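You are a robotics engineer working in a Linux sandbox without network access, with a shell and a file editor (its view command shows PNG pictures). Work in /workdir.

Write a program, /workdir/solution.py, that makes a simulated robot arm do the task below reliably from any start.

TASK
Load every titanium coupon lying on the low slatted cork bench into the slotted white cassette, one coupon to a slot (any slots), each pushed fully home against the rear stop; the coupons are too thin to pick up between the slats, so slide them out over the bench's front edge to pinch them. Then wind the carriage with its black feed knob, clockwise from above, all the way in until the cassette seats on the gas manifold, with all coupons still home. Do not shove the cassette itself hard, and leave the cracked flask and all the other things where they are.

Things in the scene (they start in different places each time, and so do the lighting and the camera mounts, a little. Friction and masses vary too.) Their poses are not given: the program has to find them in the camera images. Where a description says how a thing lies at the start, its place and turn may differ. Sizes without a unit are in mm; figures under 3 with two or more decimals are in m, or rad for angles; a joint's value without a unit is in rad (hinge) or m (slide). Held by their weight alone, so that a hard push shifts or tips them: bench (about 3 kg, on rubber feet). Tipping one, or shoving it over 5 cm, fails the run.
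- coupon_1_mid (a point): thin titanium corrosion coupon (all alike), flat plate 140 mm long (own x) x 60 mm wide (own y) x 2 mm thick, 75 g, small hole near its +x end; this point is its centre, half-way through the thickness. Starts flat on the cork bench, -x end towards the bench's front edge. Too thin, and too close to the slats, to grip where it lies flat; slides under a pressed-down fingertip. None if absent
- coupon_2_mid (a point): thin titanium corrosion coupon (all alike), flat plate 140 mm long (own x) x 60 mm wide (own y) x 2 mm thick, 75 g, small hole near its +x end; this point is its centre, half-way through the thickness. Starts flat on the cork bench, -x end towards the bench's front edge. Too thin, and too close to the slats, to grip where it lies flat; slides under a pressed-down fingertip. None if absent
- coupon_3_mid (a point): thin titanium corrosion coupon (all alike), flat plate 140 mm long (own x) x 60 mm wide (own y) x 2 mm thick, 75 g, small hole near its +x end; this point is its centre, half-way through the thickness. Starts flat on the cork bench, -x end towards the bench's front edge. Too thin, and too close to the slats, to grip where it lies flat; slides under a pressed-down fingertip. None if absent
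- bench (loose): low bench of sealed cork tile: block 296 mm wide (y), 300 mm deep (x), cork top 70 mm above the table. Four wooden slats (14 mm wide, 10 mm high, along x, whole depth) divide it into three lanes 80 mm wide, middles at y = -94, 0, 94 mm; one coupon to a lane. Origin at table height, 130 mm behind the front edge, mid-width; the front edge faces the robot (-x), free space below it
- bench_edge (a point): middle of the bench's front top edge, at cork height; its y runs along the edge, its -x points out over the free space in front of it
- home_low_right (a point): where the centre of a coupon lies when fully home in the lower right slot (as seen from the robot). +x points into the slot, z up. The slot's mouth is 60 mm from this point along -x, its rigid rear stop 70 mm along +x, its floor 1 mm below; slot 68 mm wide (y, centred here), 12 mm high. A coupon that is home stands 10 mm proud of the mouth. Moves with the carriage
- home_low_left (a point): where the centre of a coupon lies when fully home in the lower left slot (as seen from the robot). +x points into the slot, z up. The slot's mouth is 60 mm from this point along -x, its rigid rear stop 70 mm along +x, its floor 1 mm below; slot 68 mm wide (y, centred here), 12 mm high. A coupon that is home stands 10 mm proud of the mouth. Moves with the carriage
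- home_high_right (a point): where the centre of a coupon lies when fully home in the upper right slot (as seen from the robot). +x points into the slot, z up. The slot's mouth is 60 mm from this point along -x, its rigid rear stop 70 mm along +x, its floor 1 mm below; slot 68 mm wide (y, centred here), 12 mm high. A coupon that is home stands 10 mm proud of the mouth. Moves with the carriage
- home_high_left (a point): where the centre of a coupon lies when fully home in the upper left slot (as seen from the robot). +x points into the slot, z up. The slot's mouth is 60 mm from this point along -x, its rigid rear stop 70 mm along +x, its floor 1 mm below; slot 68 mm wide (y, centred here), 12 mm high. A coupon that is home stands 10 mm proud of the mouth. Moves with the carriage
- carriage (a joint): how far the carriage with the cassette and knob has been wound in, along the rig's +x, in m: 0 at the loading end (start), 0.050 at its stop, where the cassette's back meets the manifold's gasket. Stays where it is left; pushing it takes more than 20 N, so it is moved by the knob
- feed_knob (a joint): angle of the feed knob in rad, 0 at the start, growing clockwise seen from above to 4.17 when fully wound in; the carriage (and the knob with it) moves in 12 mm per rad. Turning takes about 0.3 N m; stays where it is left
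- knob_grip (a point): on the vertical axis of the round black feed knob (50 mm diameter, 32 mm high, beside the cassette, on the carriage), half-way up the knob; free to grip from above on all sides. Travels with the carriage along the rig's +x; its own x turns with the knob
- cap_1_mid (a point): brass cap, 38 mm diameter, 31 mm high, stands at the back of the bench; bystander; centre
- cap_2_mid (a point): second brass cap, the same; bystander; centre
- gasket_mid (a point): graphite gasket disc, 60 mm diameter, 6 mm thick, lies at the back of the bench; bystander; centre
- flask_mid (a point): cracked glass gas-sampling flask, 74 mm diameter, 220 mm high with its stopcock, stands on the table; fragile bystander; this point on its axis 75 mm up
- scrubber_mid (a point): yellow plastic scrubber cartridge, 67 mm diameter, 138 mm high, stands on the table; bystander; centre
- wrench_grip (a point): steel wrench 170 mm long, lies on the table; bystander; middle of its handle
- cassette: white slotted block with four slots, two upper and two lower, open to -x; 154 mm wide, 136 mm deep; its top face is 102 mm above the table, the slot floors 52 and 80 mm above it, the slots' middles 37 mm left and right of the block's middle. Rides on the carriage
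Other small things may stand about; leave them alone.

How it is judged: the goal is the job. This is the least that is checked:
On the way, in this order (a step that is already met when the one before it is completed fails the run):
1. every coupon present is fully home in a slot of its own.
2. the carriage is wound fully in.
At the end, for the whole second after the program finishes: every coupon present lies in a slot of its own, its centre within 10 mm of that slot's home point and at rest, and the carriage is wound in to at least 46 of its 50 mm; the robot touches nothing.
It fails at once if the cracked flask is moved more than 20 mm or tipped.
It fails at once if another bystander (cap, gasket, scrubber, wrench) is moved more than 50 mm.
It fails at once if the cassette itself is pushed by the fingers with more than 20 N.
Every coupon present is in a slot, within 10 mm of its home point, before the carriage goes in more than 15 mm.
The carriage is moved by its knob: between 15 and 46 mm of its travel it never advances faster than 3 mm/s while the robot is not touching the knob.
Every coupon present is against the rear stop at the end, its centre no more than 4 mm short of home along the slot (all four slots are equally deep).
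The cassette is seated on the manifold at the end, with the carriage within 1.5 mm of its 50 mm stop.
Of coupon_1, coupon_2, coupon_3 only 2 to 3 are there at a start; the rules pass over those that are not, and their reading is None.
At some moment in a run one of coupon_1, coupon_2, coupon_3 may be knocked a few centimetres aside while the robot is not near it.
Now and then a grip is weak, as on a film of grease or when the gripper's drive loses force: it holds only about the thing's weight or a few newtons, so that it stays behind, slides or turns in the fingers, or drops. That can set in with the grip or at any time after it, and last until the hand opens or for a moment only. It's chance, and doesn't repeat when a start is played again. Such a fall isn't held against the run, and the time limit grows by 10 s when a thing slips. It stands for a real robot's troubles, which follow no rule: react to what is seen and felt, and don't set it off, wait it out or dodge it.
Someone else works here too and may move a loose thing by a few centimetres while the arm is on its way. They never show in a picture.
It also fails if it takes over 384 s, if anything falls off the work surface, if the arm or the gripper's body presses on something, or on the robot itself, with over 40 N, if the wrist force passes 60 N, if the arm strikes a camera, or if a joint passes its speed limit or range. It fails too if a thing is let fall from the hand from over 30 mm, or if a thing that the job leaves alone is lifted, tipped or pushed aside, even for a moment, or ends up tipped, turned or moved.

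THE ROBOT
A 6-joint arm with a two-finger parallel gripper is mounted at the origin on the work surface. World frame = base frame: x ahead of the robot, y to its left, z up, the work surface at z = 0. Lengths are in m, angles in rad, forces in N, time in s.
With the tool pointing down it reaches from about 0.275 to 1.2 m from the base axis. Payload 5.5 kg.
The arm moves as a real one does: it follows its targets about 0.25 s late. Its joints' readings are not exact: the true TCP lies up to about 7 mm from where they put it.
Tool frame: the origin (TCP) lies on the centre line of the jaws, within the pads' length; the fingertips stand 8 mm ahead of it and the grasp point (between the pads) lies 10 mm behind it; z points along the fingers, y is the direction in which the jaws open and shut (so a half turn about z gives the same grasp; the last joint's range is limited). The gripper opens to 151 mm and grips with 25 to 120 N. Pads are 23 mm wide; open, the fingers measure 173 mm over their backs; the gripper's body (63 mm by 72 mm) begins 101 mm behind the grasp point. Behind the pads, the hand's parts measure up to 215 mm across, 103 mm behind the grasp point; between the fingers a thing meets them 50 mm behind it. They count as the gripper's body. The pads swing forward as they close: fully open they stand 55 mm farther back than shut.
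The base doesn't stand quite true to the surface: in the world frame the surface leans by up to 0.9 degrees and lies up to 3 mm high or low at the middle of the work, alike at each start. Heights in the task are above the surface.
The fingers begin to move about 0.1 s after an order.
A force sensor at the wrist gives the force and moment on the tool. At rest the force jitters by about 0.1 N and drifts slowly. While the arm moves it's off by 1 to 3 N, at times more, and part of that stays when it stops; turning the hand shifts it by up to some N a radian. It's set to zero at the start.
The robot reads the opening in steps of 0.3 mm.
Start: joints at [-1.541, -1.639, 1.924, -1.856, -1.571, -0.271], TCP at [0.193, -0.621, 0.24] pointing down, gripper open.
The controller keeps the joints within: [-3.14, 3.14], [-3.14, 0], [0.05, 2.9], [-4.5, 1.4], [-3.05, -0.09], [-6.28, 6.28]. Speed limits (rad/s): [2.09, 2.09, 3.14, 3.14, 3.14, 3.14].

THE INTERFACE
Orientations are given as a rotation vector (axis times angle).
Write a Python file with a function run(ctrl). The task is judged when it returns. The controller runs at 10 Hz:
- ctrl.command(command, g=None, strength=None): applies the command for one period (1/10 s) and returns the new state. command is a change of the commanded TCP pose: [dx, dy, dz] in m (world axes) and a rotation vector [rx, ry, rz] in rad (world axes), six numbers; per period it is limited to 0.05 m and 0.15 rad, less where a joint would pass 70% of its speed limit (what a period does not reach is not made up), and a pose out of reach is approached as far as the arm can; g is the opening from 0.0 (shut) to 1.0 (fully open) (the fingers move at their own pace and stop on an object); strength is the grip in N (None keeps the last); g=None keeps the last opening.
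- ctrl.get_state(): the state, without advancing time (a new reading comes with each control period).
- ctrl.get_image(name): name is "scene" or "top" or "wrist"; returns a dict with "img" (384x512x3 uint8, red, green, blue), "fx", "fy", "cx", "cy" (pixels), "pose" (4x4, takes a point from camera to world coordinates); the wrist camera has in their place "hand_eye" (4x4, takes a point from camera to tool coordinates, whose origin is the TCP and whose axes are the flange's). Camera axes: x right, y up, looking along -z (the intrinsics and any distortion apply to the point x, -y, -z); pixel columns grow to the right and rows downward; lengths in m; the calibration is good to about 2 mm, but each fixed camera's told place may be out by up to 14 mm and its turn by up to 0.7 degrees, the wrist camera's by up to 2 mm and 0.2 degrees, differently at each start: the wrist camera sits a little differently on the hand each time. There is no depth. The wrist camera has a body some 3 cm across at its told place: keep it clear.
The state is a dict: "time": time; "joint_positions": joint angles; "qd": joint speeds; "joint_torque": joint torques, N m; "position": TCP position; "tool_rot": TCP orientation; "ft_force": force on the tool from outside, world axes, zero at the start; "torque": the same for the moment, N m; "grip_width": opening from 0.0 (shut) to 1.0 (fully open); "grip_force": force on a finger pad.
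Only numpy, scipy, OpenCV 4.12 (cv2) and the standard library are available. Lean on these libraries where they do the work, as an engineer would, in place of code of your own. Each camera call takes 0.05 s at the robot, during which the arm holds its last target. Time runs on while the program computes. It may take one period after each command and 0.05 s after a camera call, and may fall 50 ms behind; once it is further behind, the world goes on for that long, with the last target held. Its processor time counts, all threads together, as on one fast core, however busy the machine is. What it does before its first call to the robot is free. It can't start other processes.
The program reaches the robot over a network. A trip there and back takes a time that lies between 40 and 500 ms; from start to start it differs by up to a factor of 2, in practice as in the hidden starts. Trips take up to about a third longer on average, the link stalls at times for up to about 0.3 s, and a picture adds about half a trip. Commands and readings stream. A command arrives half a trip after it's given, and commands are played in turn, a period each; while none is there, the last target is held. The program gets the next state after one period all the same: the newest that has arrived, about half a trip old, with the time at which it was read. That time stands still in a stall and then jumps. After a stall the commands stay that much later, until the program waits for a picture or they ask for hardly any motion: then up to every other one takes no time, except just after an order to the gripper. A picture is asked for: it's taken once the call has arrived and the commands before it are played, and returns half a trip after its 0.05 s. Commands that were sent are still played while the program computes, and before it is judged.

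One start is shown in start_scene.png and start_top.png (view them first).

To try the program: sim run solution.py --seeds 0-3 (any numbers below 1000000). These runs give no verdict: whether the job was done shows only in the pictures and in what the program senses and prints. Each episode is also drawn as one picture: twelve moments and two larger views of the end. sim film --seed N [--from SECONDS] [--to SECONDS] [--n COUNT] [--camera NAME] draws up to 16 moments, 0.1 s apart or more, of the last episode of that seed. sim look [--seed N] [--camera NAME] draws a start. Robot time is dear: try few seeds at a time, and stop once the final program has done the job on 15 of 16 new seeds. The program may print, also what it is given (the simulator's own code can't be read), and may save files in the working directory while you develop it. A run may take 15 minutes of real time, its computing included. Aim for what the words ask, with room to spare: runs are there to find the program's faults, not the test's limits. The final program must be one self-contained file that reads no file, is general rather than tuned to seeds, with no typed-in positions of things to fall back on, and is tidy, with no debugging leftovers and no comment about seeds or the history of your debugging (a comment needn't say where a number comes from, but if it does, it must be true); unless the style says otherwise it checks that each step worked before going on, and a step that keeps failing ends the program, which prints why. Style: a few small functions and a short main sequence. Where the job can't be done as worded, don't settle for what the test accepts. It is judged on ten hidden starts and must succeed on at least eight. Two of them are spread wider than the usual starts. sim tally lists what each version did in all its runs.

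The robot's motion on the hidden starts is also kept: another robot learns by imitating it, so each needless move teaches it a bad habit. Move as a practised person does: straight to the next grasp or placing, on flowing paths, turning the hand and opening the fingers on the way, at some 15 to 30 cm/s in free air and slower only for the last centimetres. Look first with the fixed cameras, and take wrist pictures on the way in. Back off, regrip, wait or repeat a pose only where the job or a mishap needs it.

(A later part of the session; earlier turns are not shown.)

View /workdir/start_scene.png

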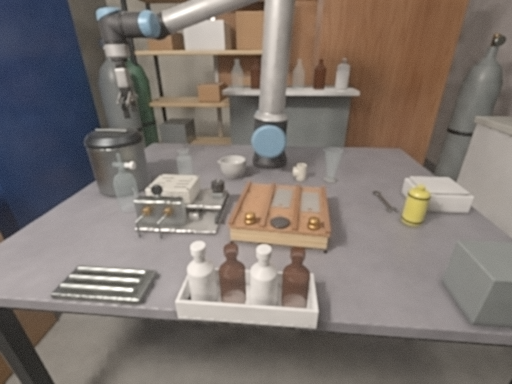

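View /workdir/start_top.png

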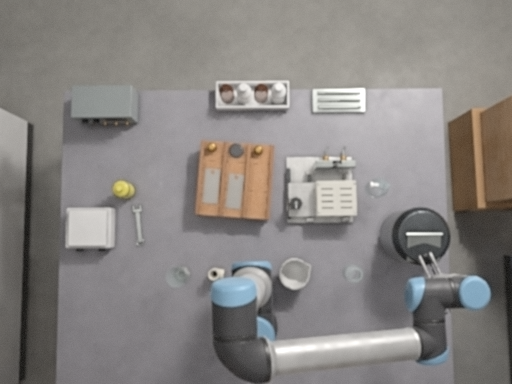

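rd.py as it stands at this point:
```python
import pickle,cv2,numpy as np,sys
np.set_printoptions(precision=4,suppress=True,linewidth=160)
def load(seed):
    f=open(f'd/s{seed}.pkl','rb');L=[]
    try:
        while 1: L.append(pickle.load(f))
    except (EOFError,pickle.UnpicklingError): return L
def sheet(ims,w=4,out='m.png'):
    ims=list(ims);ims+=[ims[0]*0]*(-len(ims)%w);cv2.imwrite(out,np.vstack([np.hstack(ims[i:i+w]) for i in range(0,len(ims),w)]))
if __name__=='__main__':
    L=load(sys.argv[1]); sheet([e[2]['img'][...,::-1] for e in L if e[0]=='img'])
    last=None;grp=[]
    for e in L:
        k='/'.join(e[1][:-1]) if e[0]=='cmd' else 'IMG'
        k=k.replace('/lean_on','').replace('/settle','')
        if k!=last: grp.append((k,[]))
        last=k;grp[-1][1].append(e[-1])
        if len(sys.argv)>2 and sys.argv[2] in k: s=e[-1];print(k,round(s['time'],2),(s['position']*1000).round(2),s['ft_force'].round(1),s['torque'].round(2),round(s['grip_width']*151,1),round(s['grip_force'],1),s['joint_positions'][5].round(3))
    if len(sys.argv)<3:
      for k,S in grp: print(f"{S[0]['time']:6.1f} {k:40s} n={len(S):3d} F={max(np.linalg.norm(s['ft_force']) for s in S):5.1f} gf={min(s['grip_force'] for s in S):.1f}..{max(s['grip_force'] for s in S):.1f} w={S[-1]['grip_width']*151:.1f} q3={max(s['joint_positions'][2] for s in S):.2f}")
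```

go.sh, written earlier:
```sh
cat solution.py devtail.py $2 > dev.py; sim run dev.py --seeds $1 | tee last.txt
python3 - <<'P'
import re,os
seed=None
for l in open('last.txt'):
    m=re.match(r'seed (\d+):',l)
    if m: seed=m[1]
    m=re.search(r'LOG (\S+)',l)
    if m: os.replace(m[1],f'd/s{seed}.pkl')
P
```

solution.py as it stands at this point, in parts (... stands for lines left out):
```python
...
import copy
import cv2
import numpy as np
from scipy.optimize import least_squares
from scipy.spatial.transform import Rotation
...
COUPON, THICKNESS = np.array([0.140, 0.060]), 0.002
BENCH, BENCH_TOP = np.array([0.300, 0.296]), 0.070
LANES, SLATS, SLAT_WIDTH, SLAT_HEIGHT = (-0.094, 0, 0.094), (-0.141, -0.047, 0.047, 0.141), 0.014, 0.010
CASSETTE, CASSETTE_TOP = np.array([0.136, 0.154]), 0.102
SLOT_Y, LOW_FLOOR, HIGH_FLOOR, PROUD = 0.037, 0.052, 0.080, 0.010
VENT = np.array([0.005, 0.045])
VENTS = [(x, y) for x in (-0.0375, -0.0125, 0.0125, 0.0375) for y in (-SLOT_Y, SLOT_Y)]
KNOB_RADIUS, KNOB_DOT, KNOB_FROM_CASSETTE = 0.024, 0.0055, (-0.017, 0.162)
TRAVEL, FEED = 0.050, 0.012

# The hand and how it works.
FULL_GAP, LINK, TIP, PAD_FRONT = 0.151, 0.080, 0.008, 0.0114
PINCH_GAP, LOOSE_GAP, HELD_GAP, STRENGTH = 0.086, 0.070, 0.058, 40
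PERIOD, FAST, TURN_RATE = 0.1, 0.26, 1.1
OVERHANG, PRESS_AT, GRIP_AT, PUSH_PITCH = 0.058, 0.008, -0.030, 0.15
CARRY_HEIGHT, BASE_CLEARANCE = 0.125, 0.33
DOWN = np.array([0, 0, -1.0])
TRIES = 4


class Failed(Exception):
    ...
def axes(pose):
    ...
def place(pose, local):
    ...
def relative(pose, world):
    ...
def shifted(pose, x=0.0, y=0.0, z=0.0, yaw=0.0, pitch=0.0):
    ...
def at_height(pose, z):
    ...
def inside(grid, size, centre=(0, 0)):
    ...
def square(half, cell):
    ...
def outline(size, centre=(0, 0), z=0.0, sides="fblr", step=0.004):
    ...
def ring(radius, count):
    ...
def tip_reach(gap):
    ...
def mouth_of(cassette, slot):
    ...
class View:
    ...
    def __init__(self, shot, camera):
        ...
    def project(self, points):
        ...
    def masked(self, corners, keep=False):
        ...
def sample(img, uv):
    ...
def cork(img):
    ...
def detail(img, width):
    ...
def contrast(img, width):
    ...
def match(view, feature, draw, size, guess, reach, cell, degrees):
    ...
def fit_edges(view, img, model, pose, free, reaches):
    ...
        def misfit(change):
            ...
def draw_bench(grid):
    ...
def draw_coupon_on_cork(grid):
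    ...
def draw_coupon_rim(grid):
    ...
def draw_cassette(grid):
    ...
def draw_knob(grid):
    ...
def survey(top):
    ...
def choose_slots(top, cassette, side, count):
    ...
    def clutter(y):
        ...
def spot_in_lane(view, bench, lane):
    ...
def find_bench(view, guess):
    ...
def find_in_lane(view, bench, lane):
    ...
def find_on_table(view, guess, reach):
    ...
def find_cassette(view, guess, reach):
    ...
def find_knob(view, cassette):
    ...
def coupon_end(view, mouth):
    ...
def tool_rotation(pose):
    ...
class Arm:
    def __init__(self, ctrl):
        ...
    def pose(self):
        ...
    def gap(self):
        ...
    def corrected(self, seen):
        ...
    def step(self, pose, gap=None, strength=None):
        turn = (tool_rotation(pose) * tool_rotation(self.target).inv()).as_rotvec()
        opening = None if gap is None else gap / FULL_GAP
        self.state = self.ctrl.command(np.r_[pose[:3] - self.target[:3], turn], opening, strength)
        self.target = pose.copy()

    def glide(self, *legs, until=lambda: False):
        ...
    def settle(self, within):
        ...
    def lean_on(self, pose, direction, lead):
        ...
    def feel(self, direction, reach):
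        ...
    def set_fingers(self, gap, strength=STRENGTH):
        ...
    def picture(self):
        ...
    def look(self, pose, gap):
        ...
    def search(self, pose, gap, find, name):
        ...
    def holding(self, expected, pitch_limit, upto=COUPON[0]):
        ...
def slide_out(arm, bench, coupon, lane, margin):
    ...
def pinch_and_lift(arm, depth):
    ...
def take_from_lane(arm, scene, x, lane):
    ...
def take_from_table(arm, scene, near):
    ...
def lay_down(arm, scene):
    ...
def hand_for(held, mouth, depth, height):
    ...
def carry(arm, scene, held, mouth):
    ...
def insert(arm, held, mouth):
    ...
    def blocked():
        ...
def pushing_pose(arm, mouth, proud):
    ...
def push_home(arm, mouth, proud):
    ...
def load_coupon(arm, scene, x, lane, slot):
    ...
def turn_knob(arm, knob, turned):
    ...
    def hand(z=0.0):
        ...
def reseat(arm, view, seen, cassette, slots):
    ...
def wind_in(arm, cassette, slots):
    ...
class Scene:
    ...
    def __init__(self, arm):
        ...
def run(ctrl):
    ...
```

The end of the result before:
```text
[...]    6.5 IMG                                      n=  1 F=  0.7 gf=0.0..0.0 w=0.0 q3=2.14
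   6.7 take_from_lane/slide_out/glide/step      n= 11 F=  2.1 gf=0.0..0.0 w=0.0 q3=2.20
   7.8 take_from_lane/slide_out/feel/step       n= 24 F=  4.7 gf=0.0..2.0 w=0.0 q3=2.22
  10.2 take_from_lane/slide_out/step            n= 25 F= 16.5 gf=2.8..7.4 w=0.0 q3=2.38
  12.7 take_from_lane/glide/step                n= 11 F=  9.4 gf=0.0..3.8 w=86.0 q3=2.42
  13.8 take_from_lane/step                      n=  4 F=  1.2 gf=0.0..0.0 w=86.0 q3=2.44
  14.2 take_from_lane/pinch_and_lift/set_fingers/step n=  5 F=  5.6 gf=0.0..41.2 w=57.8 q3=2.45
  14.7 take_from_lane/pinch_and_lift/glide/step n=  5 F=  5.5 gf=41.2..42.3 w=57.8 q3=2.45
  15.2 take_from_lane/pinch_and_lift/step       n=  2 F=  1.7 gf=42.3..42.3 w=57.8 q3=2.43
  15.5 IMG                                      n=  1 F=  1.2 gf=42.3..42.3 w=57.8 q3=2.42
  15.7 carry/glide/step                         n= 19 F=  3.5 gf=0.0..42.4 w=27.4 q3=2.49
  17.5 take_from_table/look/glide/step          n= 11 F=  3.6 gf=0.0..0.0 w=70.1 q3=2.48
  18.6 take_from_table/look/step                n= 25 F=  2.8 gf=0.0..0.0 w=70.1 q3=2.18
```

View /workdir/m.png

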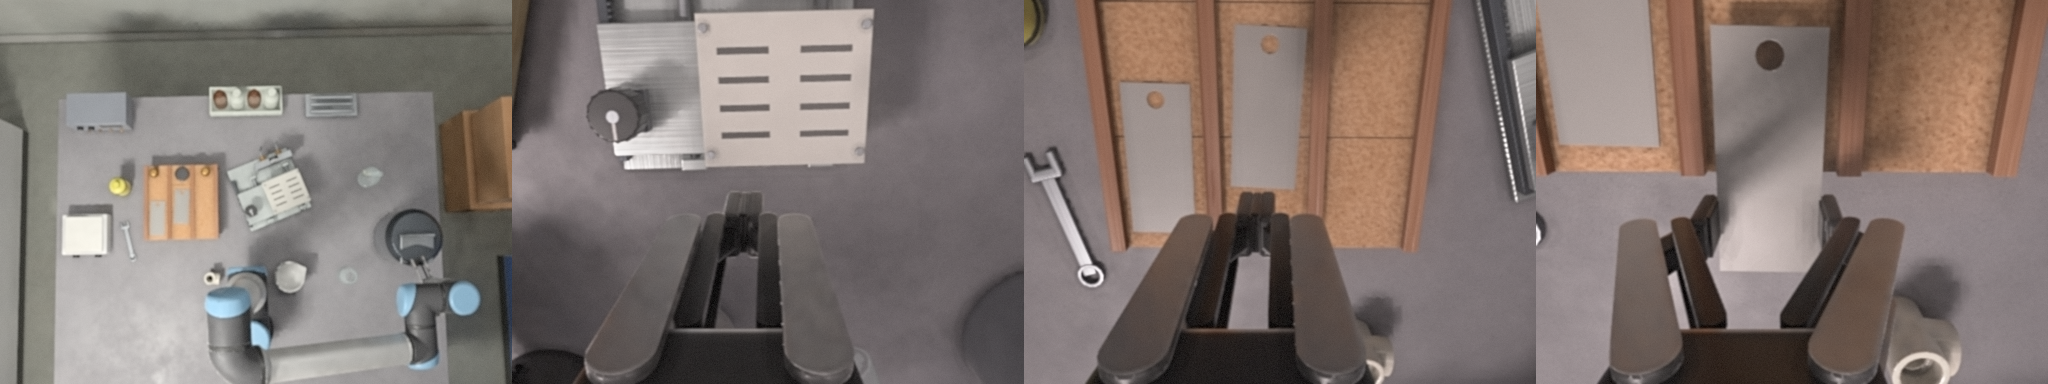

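```bash
cd /workdir; python3 - <<'E'
s=open('solution.py').read()
a="""        turn = (tool_rotation(pose)"""
s=s.replace(a,"""        pose = self.target + (pose - self.target) / max(1, np.linalg.norm((pose - self.target)[:3]) / MAX_STEP)
"""+a)
s=s.replace("self.target = pose.copy()","self.target = pose").replace("PERIOD, FAST, TURN_RATE = 0.1, 0.26, 1.1","PERIOD, MAX_STEP, FAST, TURN_RATE = 0.1, 0.03, 0.26, 1.1")
open('solution.py','w').write(s)
E
bash go.sh 1 inj1.py; python3 rd.py 1 | cut -c1-120
```

View /workdir/m.png

```text
seed 1: ran (110.82 s, 0.75 s of it while the program computed)
  peaks (forces smoothed over 0.04 s; joint_speed as a share of its limit): {'wrist_N': 34.61, 'joint_speed': 0.4}; upsets: ['coupon_2 knocked at 44.2 s']
  printed:
    LOG d/log_2263880.pkl
    spot 0.09651900082826614
    spot 0.8761488199234009
    spot 0.8859831094741821
    cassette [ 0.554  -0.1561  0.1075  0.3703  0.    ] 0.96484375
    bench [0.5218 0.2704 0.0755 0.0008 0.    ] 0.5714285714285714
    spot 0.9011695384979248
    coupon [ 0.5055  0.2693  0.0791 -0.0548  0.    ] [-0.0163 -0.0011  0.0036] 0.9915966386554622
    touch 0.0007853473726191773
    held [ 0.0326  0.0008  0.0073 -0.0164  0.0062] 0.9696969696969697 True
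    INJECT 0.075
    the coupon slipped
    table 1 0.618552565574646 [0.3085 0.0887 0.0075 0.4744 0.    ] 0.968421052631579
    table 1 0.40932497382164 [0.3093 0.0881 0.0093 0.4756 0.    ] 0.9897959183673469
    held [ 0.0309  0.0011 -0.0018 -0.0083 -0.0105] 1.0 True
    held [ 0.0307  0.0013 -0.0021 -0.0127 -0.0095] 0.9411764705882353 True
    held [ 0.0303  0.0012 -0.0021 -0.0108  0.001 ] 0.9761904761904762 True
    push 0.003839497604162241 0.0035
    bench [ 0.5229  0.2715  0.0789 -0.003   0.    ] 0.8904109589041096
    spot 0.8840175867080688
    coupon [ 0.4598  0.3678  0.0804 -0.0255  0.    ] [-0.0634  0.0961  0.0015] 0.9416666666666667
    touch 0.0001589884235667638
    held [ 0.0317  0.0013  0.0077 -0.0021  0.0152] 1.0 True
    INJECT 0.0599
    held [ 0.0318 -0.0002  0.0066 -0.0292 -0.1487] 0.5384615384615384 True
    the coupon slipped
    table 1 0.4610358476638794 [ 0.417  -0.2288  0.0084 -1.2162  0.    ] 1.0
    table 1 0.42153462767601013 [ 0.4202 -0.2283  0.0078 -1.2168  0.    ] 1.0
    held [ 0.0254  0.0011 -0.0122  0.0791  0.0015] 0.22580645161290322 False
    table 1 0.5224284529685974 [ 0.4302 -0.2237  0.0074  1.7428  0.    ] 0.8979591836734694
    table 1 0.40294021368026733 [ 0.432  -0.2269  0.0074  1.7401  0.    ] 0.9693877551020408
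    held [ 0.0294  0.0012 -0.0013 -0.0084  0.004 ] 0.9850746268656716 True
    held [ 0.0292  0.0012 -0.0016 -0.0059  0.0016] 0.9692307692307692 True
    held [ 0.0302  0.0012 -0.0012 -0.0063 -0.0107] 0.926829268292683 True
    push 0.0018967459867828263 0.0022
    cassette [ 0.5532 -0.1566  0.1067  0.3695  0.    ] 0.9880952380952381
    knob [-0.0172  0.16    0.    ] 0.5625
    proud (np.float64(-0.037), 0.08) 529.91754 0.0095
    proud (np.float64(0.037), 0.08) 3240.1492 0.0105
    turned 4.2497772693272955 True
    cassette [ 0.6034 -0.1425  0.1066  0.3675  0.    ] 0.9955156950672646
    travel 0.05200442117886499
    proud (np.float64(-0.037), 0.08) 256.19138 0.0095
    proud (np.float64(0.037), 0.08) 224.6471 0.01
    done: 2 coupons home, carriage wound in
seed 1 drawn, picture: /workdir/pics/film_13_1.png
1 run
   0.2 IMG                                      n=  1 F=  0.1 gf=0.0..0.0 w=150.9 q3=1.92
   0.5 __init__/search/look/glide/step          n= 25 F=  3.9 gf=0.0..0.0 w=-0.0 q3=2.11
   3.1 __init__/search/look/step                n=  5 F=  2.8 gf=0.0..0.0 w=-0.0 q3=2.11
   3.8 IMG                                      n=  1 F=  1.4 gf=0.0..0.0 w=0.0 q3=2.11
   3.9 take_from_lane/search/look/glide/step    n= 19 F=  2.5 gf=0.0..0.0 w=-0.0 q3=2.18
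   5.8 take_from_lane/search/look/step          n=  5 F=  3.0 gf=0.0..0.0 w=-0.0 q3=2.16
   6.5 IMG                                      n=  1 F=  0.6 gf=0.0..0.0 w=0.0 q3=2.14
   6.7 take_from_lane/slide_out/glide/step      n= 11 F=  1.6 gf=0.0..0.0 w=-0.0 q3=2.20
   7.8 take_from_lane/slide_out/feel/step       n= 25 F=  6.1 gf=0.0..2.5 w=0.0 q3=2.22
  10.3 take_from_lane/slide_out/step            n= 24 F= 17.7 gf=2.8..7.9 w=0.0 q3=2.38
  12.7 take_from_lane/glide/step                n= 11 F=  9.8 gf=0.0..4.0 w=86.0 q3=2.42
  13.8 take_from_lane/step                      n=  4 F=  0.9 gf=0.0..0.0 w=86.0 q3=2.44
  14.2 take_from_lane/pinch_and_lift/set_fingers/step n=  5 F=  5.6 gf=0.0..41.2 w=57.8 q3=2.45
  14.7 take_from_lane/pinch_and_lift/glide/step n=  5 F=  5.5 gf=41.2..42.4 w=57.8 q3=2.45
  15.2 take_from_lane/pinch_and_lift/step       n=  2 F=  1.8 gf=42.4..42.4 w=57.8 q3=2.43
  15.6 IMG                                      n=  1 F=  1.2 gf=42.4..42.4 w=57.8 q3=2.42
  15.7 carry/glide/step                         n= 19 F=  3.1 gf=0.0..42.4 w=26.0 q3=2.49
  17.6 take_from_table/look/glide/step          n= 11 F=  2.4 gf=0.0..0.0 w=70.1 q3=2.48
  18.7 take_from_table/look/step                n=  5 F=  1.7 gf=0.0..0.0 w=70.1 q3=2.19
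  19.4 IMG                                      n=  1 F=  0.8 gf=0.0..0.0 w=70.1 q3=2.10
  19.5 take_from_table/look/glide/step          n= 12 F=  2.5 gf=0.0..0.0 w=70.1 q3=2.41
  20.7 take_from_table/look/step                n=  4 F=  1.9 gf=0.0..0.0 w=70.1 q3=2.50
  21.3 IMG                                      n=  1 F=  0.9 gf=0.0..0.0 w=70.1 q3=2.50
  21.4 take_from_table/glide/step               n= 18 F=  2.1 gf=0.0..0.0 w=70.1 q3=2.71
  23.2 take_from_table/feel/step                n= 24 F=  2.9 gf=0.0..1.3 w=70.1 q3=2.73
  25.6 take_from_table/step                     n=  7 F= 17.2 gf=0.0..7.6 w=70.1 q3=2.73
  26.3 take_from_table/pinch_and_lift/set_fingers/step n=  4 F=  7.9 gf=0.0..40.9 w=57.3 q3=2.72
  26.7 take_from_table/pinch_and_lift/glide/step n=  5 F=  8.2 gf=40.7..42.4 w=57.0 q3=2.72
  27.2 take_from_table/pinch_and_lift/step      n=  2 F=  1.5 gf=42.4..42.4 w=57.0 q3=2.71
  27.6 IMG                                      n=  1 F=  1.4 gf=42.4..42.4 w=57.0 q3=2.69
  27.7 carry/glide/step                         n= 18 F=  3.1 gf=42.4..42.5 w=57.0 q3=2.68
  29.7 IMG                                      n=  1 F=  1.1 gf=42.5..42.5 w=57.0 q3=2.42
  29.8 insert/glide/step                        n= 14 F=  2.1 gf=42.5..42.5 w=57.0 q3=2.45
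  31.4 IMG                                      n=  1 F=  0.4 gf=42.5..42.5 w=57.0 q3=2.44
  31.5 insert/glide/step                        n=  9 F=  1.6 gf=42.5..42.5 w=57.0 q3=2.44
  32.4 insert/step                              n=  3 F=  2.2 gf=42.5..42.5 w=57.0 q3=2.39
  32.7 insert/set_fingers/step                  n=  4 F=  1.1 gf=0.0..42.5 w=69.6 q3=2.38
  33.1 push_home/glide/step                     n=  6 F=  2.4 gf=0.0..0.0 w=70.1 q3=2.42
  33.7 push_home/step                           n=  3 F=  1.8 gf=0.0..0.0 w=70.1 q3=2.49
  34.0 push_home/glide/step                     n= 12 F=  1.2 gf=0.0..0.1 w=-0.0 q3=2.50
  35.2 push_home/feel/step                      n= 26 F=  2.9 gf=0.1..1.3 w=0.0 q3=2.46
  37.8 take_from_lane/search/look/glide/step    n= 27 F=  6.9 gf=0.0..2.9 w=0.0 q3=2.45
  40.5 take_from_lane/search/look/step          n=  6 F=  2.8 gf=0.0..0.0 w=-0.0 q3=2.19
  41.4 IMG                                      n=  1 F=  0.8 gf=0.0..0.0 w=-0.0 q3=2.11
  41.5 take_from_lane/slide_out/glide/step      n= 11 F=  2.3 gf=0.0..0.0 w=-0.0 q3=2.17
  42.6 take_from_lane/slide_out/feel/step       n= 18 F=  4.9 gf=0.0..2.3 w=0.0 q3=2.20
  44.4 take_from_lane/slide_out/step            n= 18 F= 16.0 gf=2.8..7.4 w=0.0 q3=2.29
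  46.2 take_from_lane/glide/step                n= 11 F=  8.7 gf=0.0..4.1 w=84.6 q3=2.32
  47.3 take_from_lane/step                      n=  4 F=  1.6 gf=0.0..0.0 w=86.0 q3=2.35
  47.7 take_from_lane/pinch_and_lift/set_fingers/step n=  6 F=  5.2 gf=0.0..41.3 w=57.8 q3=2.35
  48.3 take_from_lane/pinch_and_lift/glide/step n=  5 F=  5.4 gf=41.4..42.4 w=57.8 q3=2.35
  48.8 take_from_lane/pinch_and_lift/step       n=  2 F=  1.4 gf=42.4..42.4 w=57.8 q3=2.34
  49.3 IMG                                      n=  1 F=  0.8 gf=42.4..42.4 w=57.8 q3=2.32
  49.4 carry/glide/step                         n= 29 F=  4.5 gf=2.7..44.9 w=57.8 q3=2.49
  52.5 IMG                                      n=  1 F=  1.0 gf=44.8..44.8 w=57.8 q3=2.34
  52.6 lay_down/step                            n=  1 F=  0.7 gf=44.8..44.8 w=57.8 q3=2.33
  52.6 lay_down/glide/step                      n= 48 F=  2.8 gf=31.5..44.8 w=57.8 q3=2.41
  57.5 lay_down/step                            n=  5 F=  3.0 gf=27.2..30.6 w=57.8 q3=2.42
  58.0 lay_down/set_fingers/step                n=  4 F=  3.1 gf=0.0..44.8 w=67.0 q3=2.42
  58.4 take_from_table/look/glide/step          n= 23 F=  2.5 gf=0.0..0.0 w=70.1 q3=2.42
  60.7 take_from_table/look/step                n=  5 F=  3.1 gf=0.0..0.0 w=70.1 q3=2.00
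  61.5 IMG                                      n=  1 F=  0.4 gf=0.0..0.0 w=70.1 q3=1.94
  61.6 take_from_table/look/glide/step          n= 17 F=  2.5 gf=0.0..0.0 w=70.1 q3=2.27
  63.3 take_from_table/look/step                n=  4 F=  1.2 gf=0.0..0.0 w=70.1 q3=2.34
  63.9 IMG                                      n=  1 F=  0.8 gf=0.0..0.0 w=70.1 q3=2.34
  64.1 take_from_table/glide/step               n= 18 F=  1.9 gf=0.0..0.0 w=70.1 q3=2.49
  65.9 take_from_table/feel/step                n= 38 F=  9.7 gf=0.0..4.2 w=70.1 q3=2.51
  69.7 take_from_table/step                     n=  7 F= 32.6 gf=0.0..14.4 w=70.1 q3=2.51
  70.4 take_from_table/pinch_and_lift/set_fingers/step n=  4 F= 32.1 gf=0.0..37.3 w=57.8 q3=2.51
  70.8 take_from_table/pinch_and_lift/glide/step n=  5 F=  9.5 gf=27.4..43.5 w=58.1 q3=2.51
  71.3 take_from_table/pinch_and_lift/step      n=  2 F=  0.7 gf=0.0..0.0 w=21.0 q3=2.49
  71.7 IMG                                      n=  1 F=  0.9 gf=0.0..0.0 w=0.0 q3=2.48
  71.8 take_from_table/pinch_and_lift/set_fingers/step n=  8 F=  0.8 gf=0.0..0.0 w=70.1 q3=2.48
  72.6 take_from_table/look/glide/step          n= 22 F=  2.8 gf=0.0..0.0 w=70.1 q3=2.48
  74.8 take_from_table/look/step                n=  4 F=  2.8 gf=0.0..0.0 w=70.1 q3=2.01
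  75.4 IMG                                      n=  1 F=  0.7 gf=0.0..0.0 w=70.1 q3=1.94
  75.5 take_from_table/look/glide/step          n= 15 F=  2.4 gf=0.0..0.0 w=70.1 q3=2.20
  77.0 take_from_table/look/step                n=  4 F=  1.5 gf=0.0..0.0 w=70.1 q3=2.25
  77.6 IMG                                      n=  1 F=  0.8 gf=0.0..0.0 w=70.1 q3=2.26
  77.8 take_from_table/glide/step               n= 18 F=  2.5 gf=0.0..0.0 w=70.1 q3=2.41
  79.6 take_from_table/feel/step                n= 40 F= 10.8 gf=0.0..4.8 w=70.1 q3=2.42
  83.6 take_from_table/step                     n=  7 F= 25.3 gf=0.0..11.2 w=70.1 q3=2.42
  84.3 take_from_table/pinch_and_lift/set_fingers/step n=  5 F=  9.1 gf=0.0..40.6 w=57.3 q3=2.42
  84.8 take_from_table/pinch_and_lift/glide/step n=  5 F=  9.1 gf=40.6..42.4 w=57.0 q3=2.42
  85.3 take_from_table/pinch_and_lift/step      n=  2 F=  1.2 gf=42.4..42.4 w=57.0 q3=2.41
  85.7 IMG                                      n=  1 F=  1.2 gf=42.4..42.4 w=57.0 q3=2.40
  85.8 carry/glide/step                         n= 20 F=  2.8 gf=42.4..42.4 w=57.0 q3=2.40
  88.0 IMG                                      n=  1 F=  2.7 gf=42.4..42.4 w=57.0 q3=2.33
  88.1 insert/glide/step                        n= 14 F=  1.8 gf=42.4..42.4 w=57.0 q3=2.37
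  89.7 IMG                                      n=  1 F=  1.2 gf=42.4..42.4 w=57.0 q3=2.36
  89.9 insert/glide/step                        n=  9 F=  2.4 gf=42.4..42.4 w=57.0 q3=2.35
  90.8 insert/step                              n=  3 F=  1.5 gf=42.4..42.4 w=57.0 q3=2.31
  91.1 insert/set_fingers/step                  n=  4 F=  1.7 gf=0.0..42.4 w=69.8 q3=2.29
  91.5 push_home/glide/step                     n=  6 F=  2.5 gf=0.0..0.0 w=70.1 q3=2.35
  92.0 push_home/step                           n=  3 F=  1.4 gf=0.0..0.0 w=70.1 q3=2.41
  92.3 push_home/glide/step                     n= 13 F=  1.3 gf=0.0..0.1 w=0.0 q3=2.42
  93.7 push_home/feel/step                      n= 17 F=  3.3 gf=0.1..1.4 w=0.0 q3=2.38
  95.3 wind_in/search/look/glide/step           n= 11 F=  7.3 gf=0.0..3.0 w=59.8 q3=2.37
  96.5 wind_in/search/look/step                 n=  5 F=  2.4 gf=0.0..0.0 w=70.1 q3=2.35
  97.2 IMG                                      n=  1 F=  0.6 gf=0.0..0.0 w=70.1 q3=2.35
  97.4 wind_in/turn_knob/glide/step             n= 13 F=  2.4 gf=0.0..0.0 w=70.1 q3=2.35
  98.7 wind_in/turn_knob/step                   n=  4 F=  0.8 gf=0.0..0.0 w=70.1 q3=2.37
  99.1 wind_in/turn_knob/set_fingers/step       n=  5 F= 11.5 gf=0.0..40.1 w=48.3 q3=2.37
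  99.5 wind_in/turn_knob/step                   n= 72 F= 18.5 gf=39.9..43.8 w=48.3 q3=2.37
 106.8 wind_in/turn_knob/set_fingers/step       n=  4 F= 13.6 gf=0.0..43.6 w=65.4 q3=2.30
 107.1 wind_in/search/look/glide/step           n= 15 F=  2.1 gf=0.0..0.0 w=70.1 q3=2.30
 108.6 wind_in/search/look/step                 n=  5 F=  1.4 gf=0.0..0.0 w=70.1 q3=2.08
 109.4 IMG                                      n=  1 F=  0.6 gf=0.0..0.0 w=70.1 q3=2.02
```

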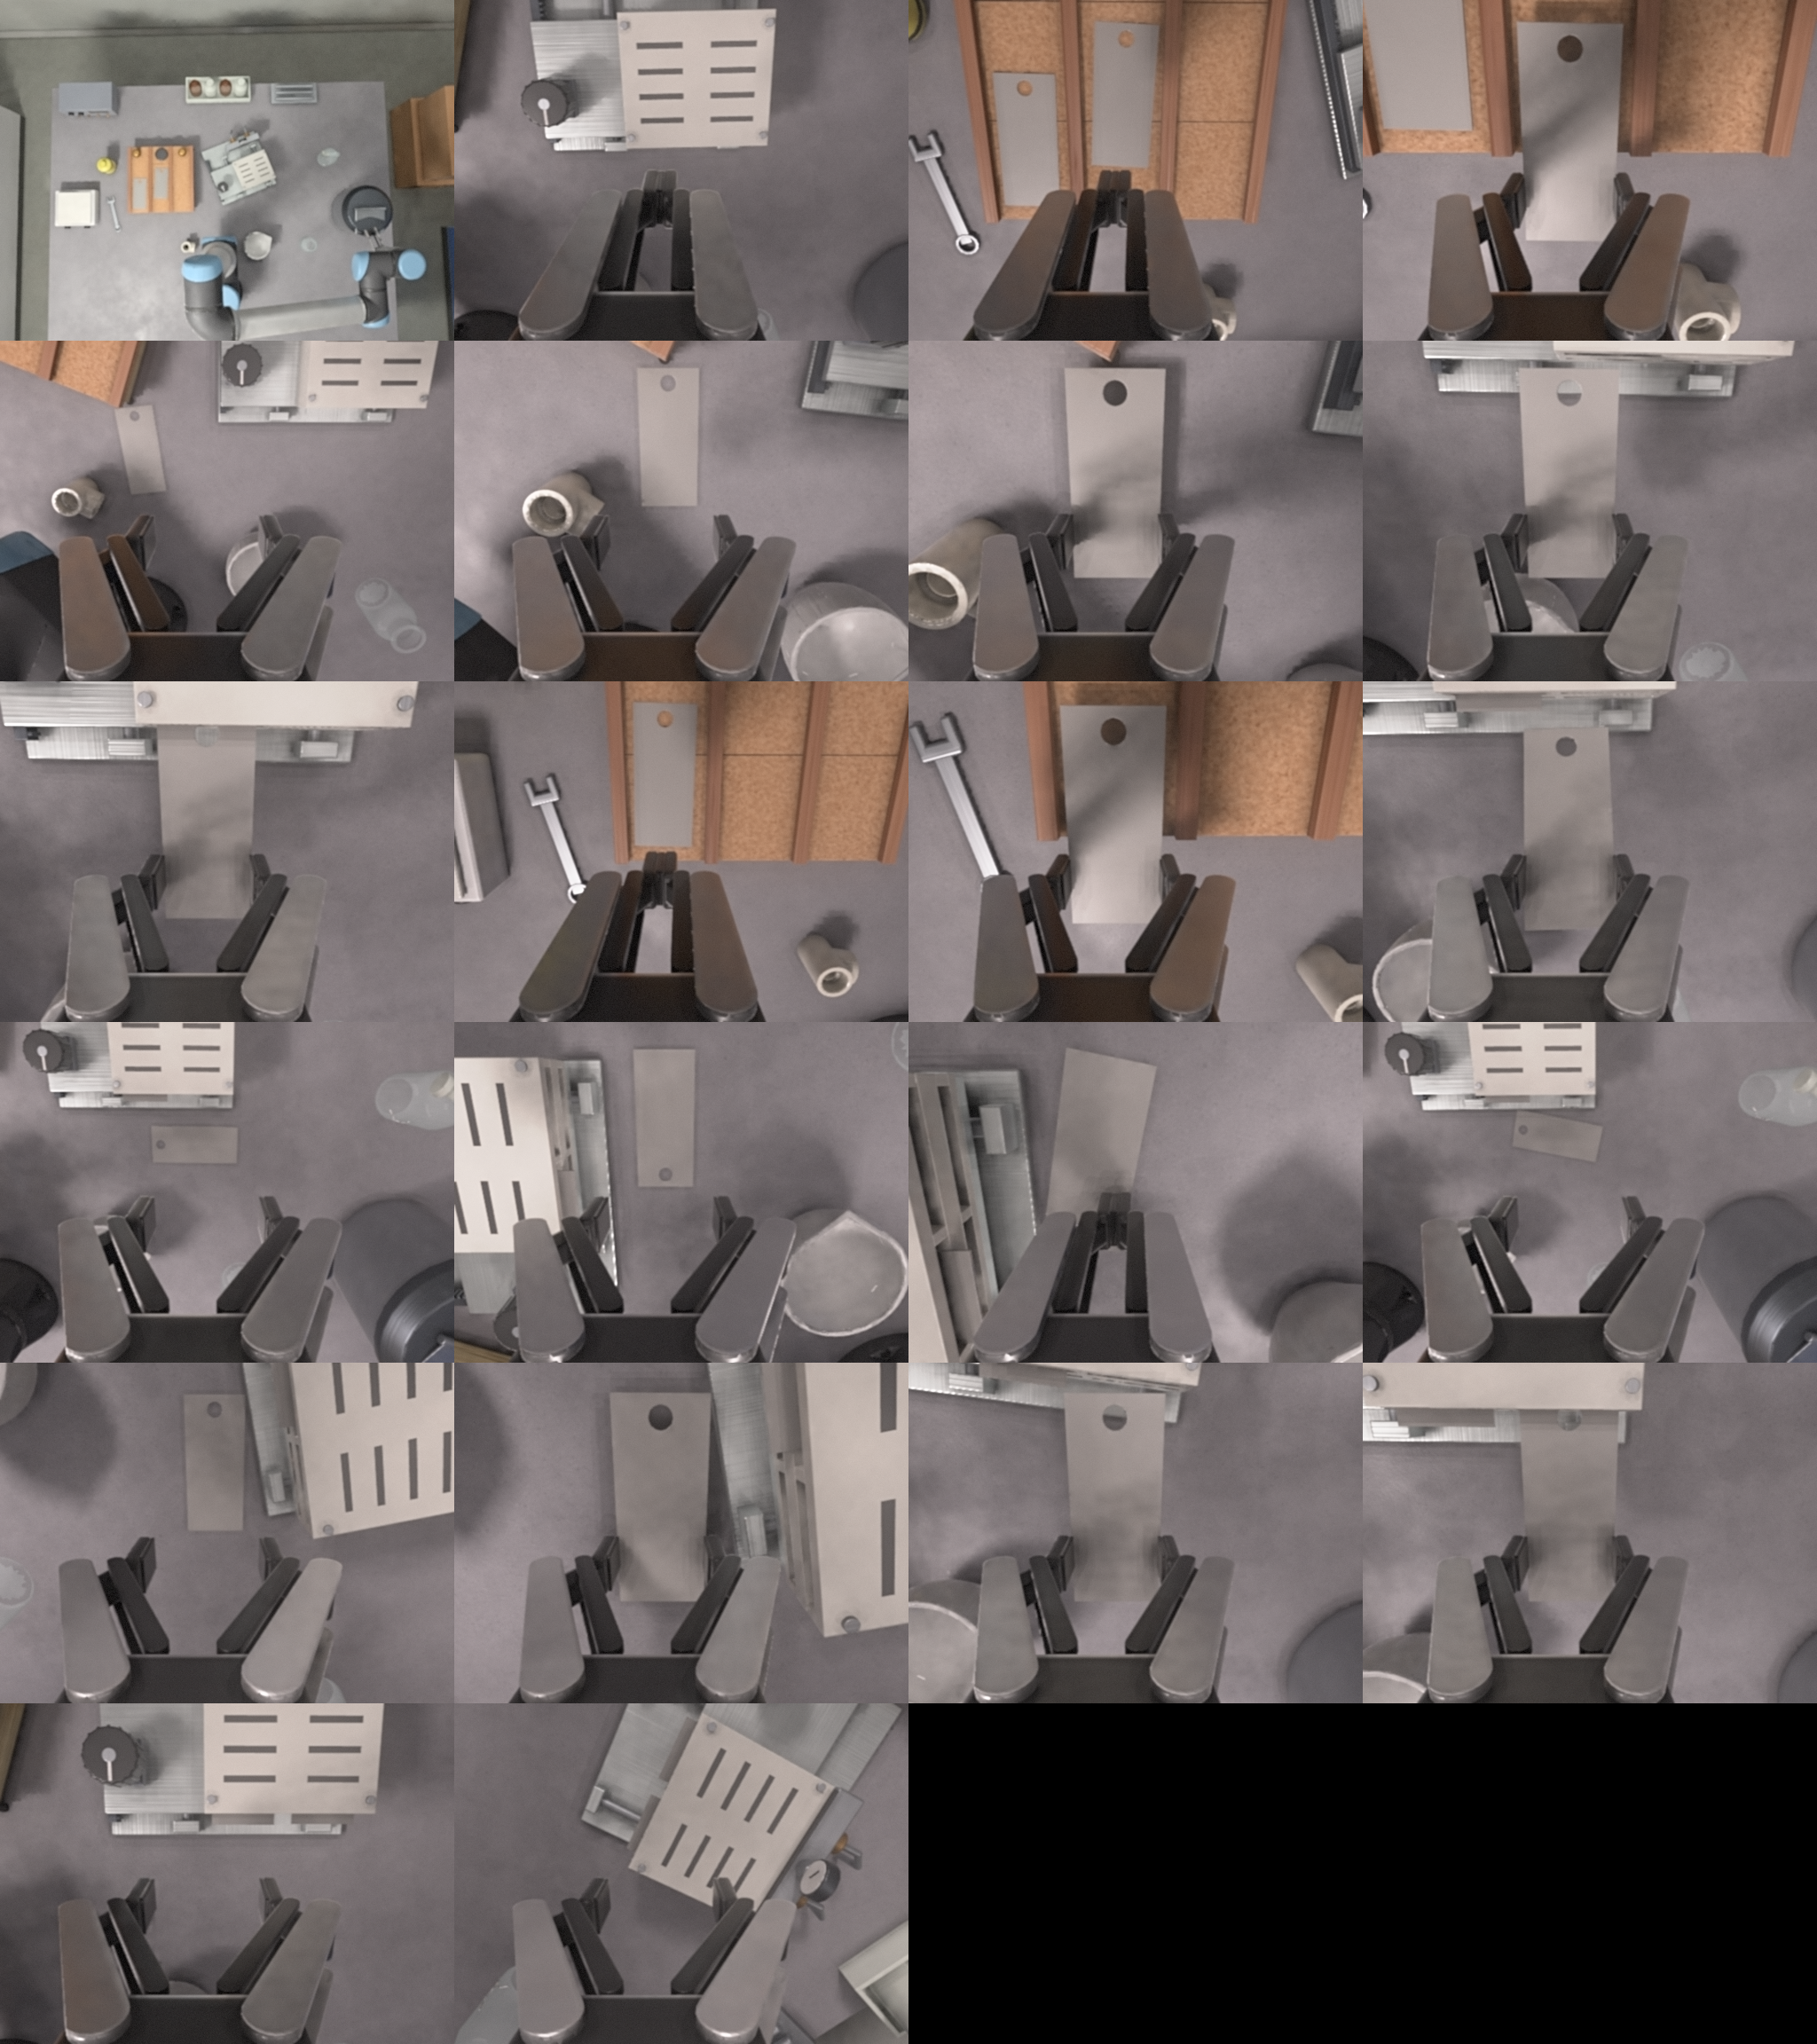

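```bash
cd /workdir; python3 rd.py 1 take_from_table | awk '($2>25.2&&$2<27.3)||($2>69.2&&$2<71.5)||($2>83.2&&$2<85.1)' | cut -d' ' -f2-;  python3 rd.py 1 turn_knob | awk 'NR>18 && NR%4==0'| cut -d' ' -f2-
```

```text
25.21 [283.22  73.12   9.29] [0.4 0.9 0.4] [ 0.02 -0.03  0.01] 70.1 0.0 -0.86
25.33 [283.21  73.12   9.02] [0.4 1.  0.2] [ 0.02 -0.02  0.01] 70.1 0.0 -0.86
25.43 [283.23  73.11   8.83] [0.1 1.  0.3] [ 0.02 -0.02  0.02] 70.1 0.0 -0.86
25.52 [283.23  73.11   8.6 ] [-0.5  1.1  2.6] [0.15 0.38 0.04] 70.1 1.3 -0.86
25.62 [283.28  73.08   8.51] [-4.4  1.9 10.2] [0.75 2.13 0.17] 70.1 5.0 -0.86
25.69 [283.33  73.04   8.5 ] [-7.1  2.5 15.4] [1.15 3.33 0.25] 70.1 7.6 -0.86
25.83 [283.28  73.07   8.56] [-4.1  2.1  7.7] [0.7  1.97 0.16] 70.1 3.7 -0.86
25.93 [283.23  73.11   9.31] [0.4 1.2 0.2] [ 0.02 -0.01  0.01] 70.1 0.0 -0.86
26.02 [283.23  73.12  10.09] [0.4 0.8 0.3] [ 0.02 -0.02  0.01] 70.1 0.0 -0.86
26.12 [283.23  73.11  10.73] [ 0.4  0.7 -0.2] [ 0.02 -0.01  0.  ] 70.1 0.0 -0.86
26.23 [283.24  73.12  11.04] [ 0.4  0.8 -0.2] [ 0.02 -0.01  0.01] 70.1 0.0 -0.86
26.33 [283.24  73.1   11.21] [ 0.5  0.7 -0.2] [ 0.01 -0.01  0.01] 70.1 0.0 -0.86
26.43 [283.21  73.11  11.25] [ 0.3  0.6 -0.3] [ 0.02 -0.01  0.  ] 70.1 0.0 -0.86
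26.52 [283.21  73.13  11.28] [ 0.3  0.7 -0.4] [ 0.02 -0.03  0.  ] 68.4 0.0 -0.86
26.63 [283.66  72.95  11.77] [-1.7  1.5  7.5] [0.39 0.84 0.07] 57.3 40.9 -0.86
26.73 [283.64  72.96  11.76] [-1.4  1.4  8. ] [0.34 0.69 0.06] 57.3 40.7 -0.86
26.8 [283.64  72.96  11.76] [-1.4  1.3  7.9] [0.33 0.67 0.06] 57.3 40.7 -0.86
26.8 [283.64  72.96  11.76] [-1.4  1.3  7.9] [0.33 0.67 0.06] 57.3 40.7 -0.86
27.02 [283.15  73.13  12.66] [ 0.3  0.9 -1.3] [0.01 0.03 0.01] 57.0 42.4 -0.86
27.12 [283.07  73.17  15.85] [-0.2  0.2 -0.9] [0.01 0.01 0.01] 57.0 42.4 -0.86
27.23 [283.18  73.14  21.54] [ 0.1  0.9 -1.2] [0.   0.02 0.01] 57.0 42.4 -0.86
69.28 [ 408.61 -201.      6.3 ] [ 0.  -0.2  0.4] [-0.01 -0.02 -0.  ] 70.1 0.0 0.368
69.39 [ 408.61 -200.99    6.04] [-0.1 -0.5  0.4] [-0.02 -0.02 -0.  ] 70.1 0.0 0.368
69.5 [ 408.62 -201.01    5.81] [-0.3  0.1  1. ] [ 0.02  0.02 -0.01] 70.1 0.2 0.368
69.58 [ 408.63 -201.04    5.71] [-2.5  2.9  8.9] [ 1.15  1.2  -0.15] 70.1 4.2 0.368
69.68 [ 408.65 -201.07    5.63] [-5.2  6.8 18.5] [ 2.53  2.67 -0.32] 70.1 8.9 0.368
69.79 [ 408.69 -201.12    5.56] [-8.4 11.3 29.4] [ 4.13  4.37 -0.54] 70.1 14.4 0.368
69.9 [ 408.68 -201.09    5.63] [-6.3  8.4 20.2] [ 3.14  3.2  -0.4 ] 70.1 9.9 0.368
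69.98 [ 408.64 -201.      6.13] [-0.   0.2  0.8] [ 0. -0.  0.] 70.1 0.0 0.368
70.1 [ 408.62 -201.04    7.24] [ 0.3 -0.2  0.3] [ 0.   -0.02  0.  ] 70.1 0.0 0.368
70.18 [ 408.64 -201.02    7.76] [ 0.4 -0.2  0.3] [ 0.01 -0.01  0.  ] 70.1 0.0 0.368
70.3 [ 408.65 -201.05    8.15] [0.2 0.  0.4] [ 0.   -0.01  0.  ] 70.1 0.0 0.368
70.37 [ 408.62 -201.04    8.26] [ 0.1 -0.1  0.3] [-0.   -0.    0.01] 70.1 0.0 0.368
70.48 [ 408.65 -201.05    8.38] [ 0.4 -0.1  0.2] [-0.   -0.01 -0.  ] 70.1 0.0 0.368
70.6 [ 408.64 -201.06    8.42] [ 0.3 -0.2  0.1] [-0.   -0.02  0.  ] 68.4 0.0 0.368
70.67 [ 408.68 -201.09    8.49] [-8.1  8.6 29.9] [ 3.08  3.15 -0.  ] 57.8 37.3 0.368
70.8 [ 408.95 -201.41    8.84] [-1.5  1.5  9.3] [ 0.68  0.68 -0.02] 57.3 40.5 0.368
70.86 [ 408.93 -201.38    8.82] [ 1.9 -0.9  0.8] [-0.16 -0.41  0.01] 57.3 43.5 0.368
71.0 [ 408.74 -201.17    8.76] [ 0.2 -0.1 -0.8] [ 0.   -0.03  0.  ] 57.6 35.8 0.368
71.1 [ 408.54 -200.93    9.94] [ 0.  -0.8 -1.1] [ 0.02 -0.01  0.01] 58.1 29.2 0.368
71.17 [ 408.5  -200.89   12.34] [ 0.2 -1.2 -1.3] [ 0.02 -0.01 -0.  ] 58.1 27.4 0.368
71.29 [ 408.61 -201.04   18.53] [-0.6 -0.4  0. ] [ 0.01 -0.02  0.  ] 42.2 0.0 0.368
71.38 [ 408.7  -201.11   23.24] [-0.2 -0.3  0.4] [ 0.01 -0.02  0.01] 21.0 0.0 0.368
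83.28 [ 438.39 -255.84    5.62] [ 0.1  1.  -0.1] [ 0.01 -0.01  0.  ] 70.1 0.0 -2.618
83.39 [ 438.39 -255.85    5.36] [-0.   1.  -0.1] [ 0.01 -0.01  0.  ] 70.1 0.0 -2.618
83.5 [ 438.38 -255.89    5.2 ] [-2.5  4.4  9.5] [ 1.4   1.33 -0.15] 70.1 4.8 -2.618
83.6 [ 438.44 -255.92    5.16] [-4.8  8.  18.1] [ 2.69  2.59 -0.29] 70.1 9.1 -2.618
83.61 [ 438.43 -255.94    5.15] [-5.1  8.3 18.7] [ 2.8   2.7  -0.31] 70.1 9.4 -2.618
83.77 [ 438.48 -255.97    5.14] [-6.3 10.3 22.3] [ 3.51  3.37 -0.4 ] 70.1 11.2 -2.618
83.9 [ 438.4  -255.86    6.  ] [-0.6  0.7 -0.2] [ 0.01 -0.    0.  ] 70.1 0.0 -2.618
83.97 [ 438.39 -255.89    6.7 ] [-0.3  0.9  0.1] [ 0.01 -0.02  0.  ] 70.1 0.0 -2.618
84.07 [ 438.4  -255.91    7.26] [-0.1  0.7  0.4] [ 0.02 -0.02  0.  ] 70.1 0.0 -2.618
84.2 [ 438.39 -255.89    7.68] [-0.2  0.8 -0. ] [ 0.01 -0.01  0.01] 70.1 0.0 -2.618
84.3 [ 438.38 -255.88    7.81] [-0.2  0.8 -0. ] [ 0.02 -0.01  0.01] 70.1 0.0 -2.618
84.39 [ 438.38 -255.88    7.87] [-0.2  0.7  0.1] [ 0.01 -0.01 -0.  ] 70.1 0.0 -2.618
84.47 [ 438.38 -255.9     7.9 ] [-0.2  0.7 -0. ] [ 0.01 -0.01  0.01] 70.1 0.0 -2.618
84.57 [ 438.36 -255.88    7.9 ] [-0.4  0.7 -0.2] [ 0.01 -0.06 -0.  ] 60.9 0.3 -2.618
84.68 [ 438.68 -256.26    8.33] [-1.7  2.4  8.6] [0.58 0.6  0.04] 57.3 40.6 -2.618
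84.78 [ 438.67 -256.26    8.33] [-1.6  2.3  8.6] [0.55 0.57 0.05] 57.3 40.6 -2.618
84.89 [ 438.68 -256.25    8.33] [-1.7  2.3  8.6] [0.55 0.57 0.05] 57.3 40.6 -2.618
84.97 [ 438.66 -256.25    8.35] [-1.   1.7  7. ] [0.32 0.37 0.05] 57.3 40.9 -2.618
99.27 [480.77 -14.48  89.7 ] [0.3 0.5 0.3] [ 0.01 -0.03  0.01] 68.4 0.0 -0.771
99.66 [481.03 -14.91  89.99] [-5.1 -1.3 10.7] [-0.76  2.    0.03] 48.3 40.1 -0.771
100.06 [481.71 -14.55  90.01] [-4.  -0.3  9.9] [-0.41  1.74  0.26] 48.3 40.0 -0.702
100.47 [484.69 -13.06  90.01] [-3.1  2.9  8.3] [0.96 1.02 0.3 ] 48.3 39.9 -0.419
100.83 [487.91 -11.49  90.01] [0.4 6.5 5.5] [2.14 0.03 0.34] 48.3 40.3 -0.123
101.27 [491.86  -9.6   90.04] [4.9 9.1 2.7] [ 3.11 -1.41  0.39] 48.3 40.8 0.229
101.63 [495.3   -8.01  90.04] [ 7.6 10.3  0. ] [ 3.52 -2.66  0.43] 48.3 41.4 0.528
102.07 [499.51  -6.18  90.05] [10.5 10.1 -3.9] [ 3.51 -3.99  0.47] 48.3 42.0 0.881
102.47 [503.23  -4.65  90.05] [14.7  8.2 -7.7] [ 3.01 -4.82  0.48] 48.3 42.4 1.185
102.86 [506.63  -3.38  90.03] [13.9  5.2 -8.1] [ 2.26 -4.99  0.48] 48.3 42.6 1.455
103.25 [509.92  -2.27  90.  ] [13.6  2.9 -8. ] [ 1.37 -4.81  0.48] 48.3 42.6 1.716
103.65 [513.42  -1.17  89.98] [12.7  0.2 -7.1] [ 0.33 -4.54  0.45] 48.3 42.6 1.994
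104.03 [516.87  -0.17  89.96] [12.1 -3.  -7.9] [-0.79 -4.19  0.43] 48.3 42.6 2.273
104.44 [520.84   0.91  89.9 ] [ 9.9 -6.2 -6.5] [-2.21 -3.52  0.4 ] 48.3 42.7 2.604
104.87 [524.82   1.95  89.86] [ 3.9 -9.9 -5.2] [-3.54 -2.12  0.36] 48.3 42.9 2.947
105.25 [527.64   2.62  89.79] [ 1.3 -9.8 -0.9] [-3.97 -0.53  0.3 ] 48.3 43.3 3.198
105.66 [529.09   2.94  89.76] [-1.3 -9.   3.3] [-3.46  0.53  0.27] 48.3 43.6 3.329
106.05 [529.79   3.06  89.74] [-2.3 -6.9  3.6] [-2.77  0.78  0.26] 48.3 43.7 3.396
106.47 [530.43   3.18  89.74] [-2.6 -5.6  4.3] [-2.18  0.62  0.27] 48.3 43.7 3.459
106.86 [530.97   2.94  89.74] [ -2.1 -10.8   0.2] [-4.22  0.31  2.32] 48.3 43.4 3.517
```

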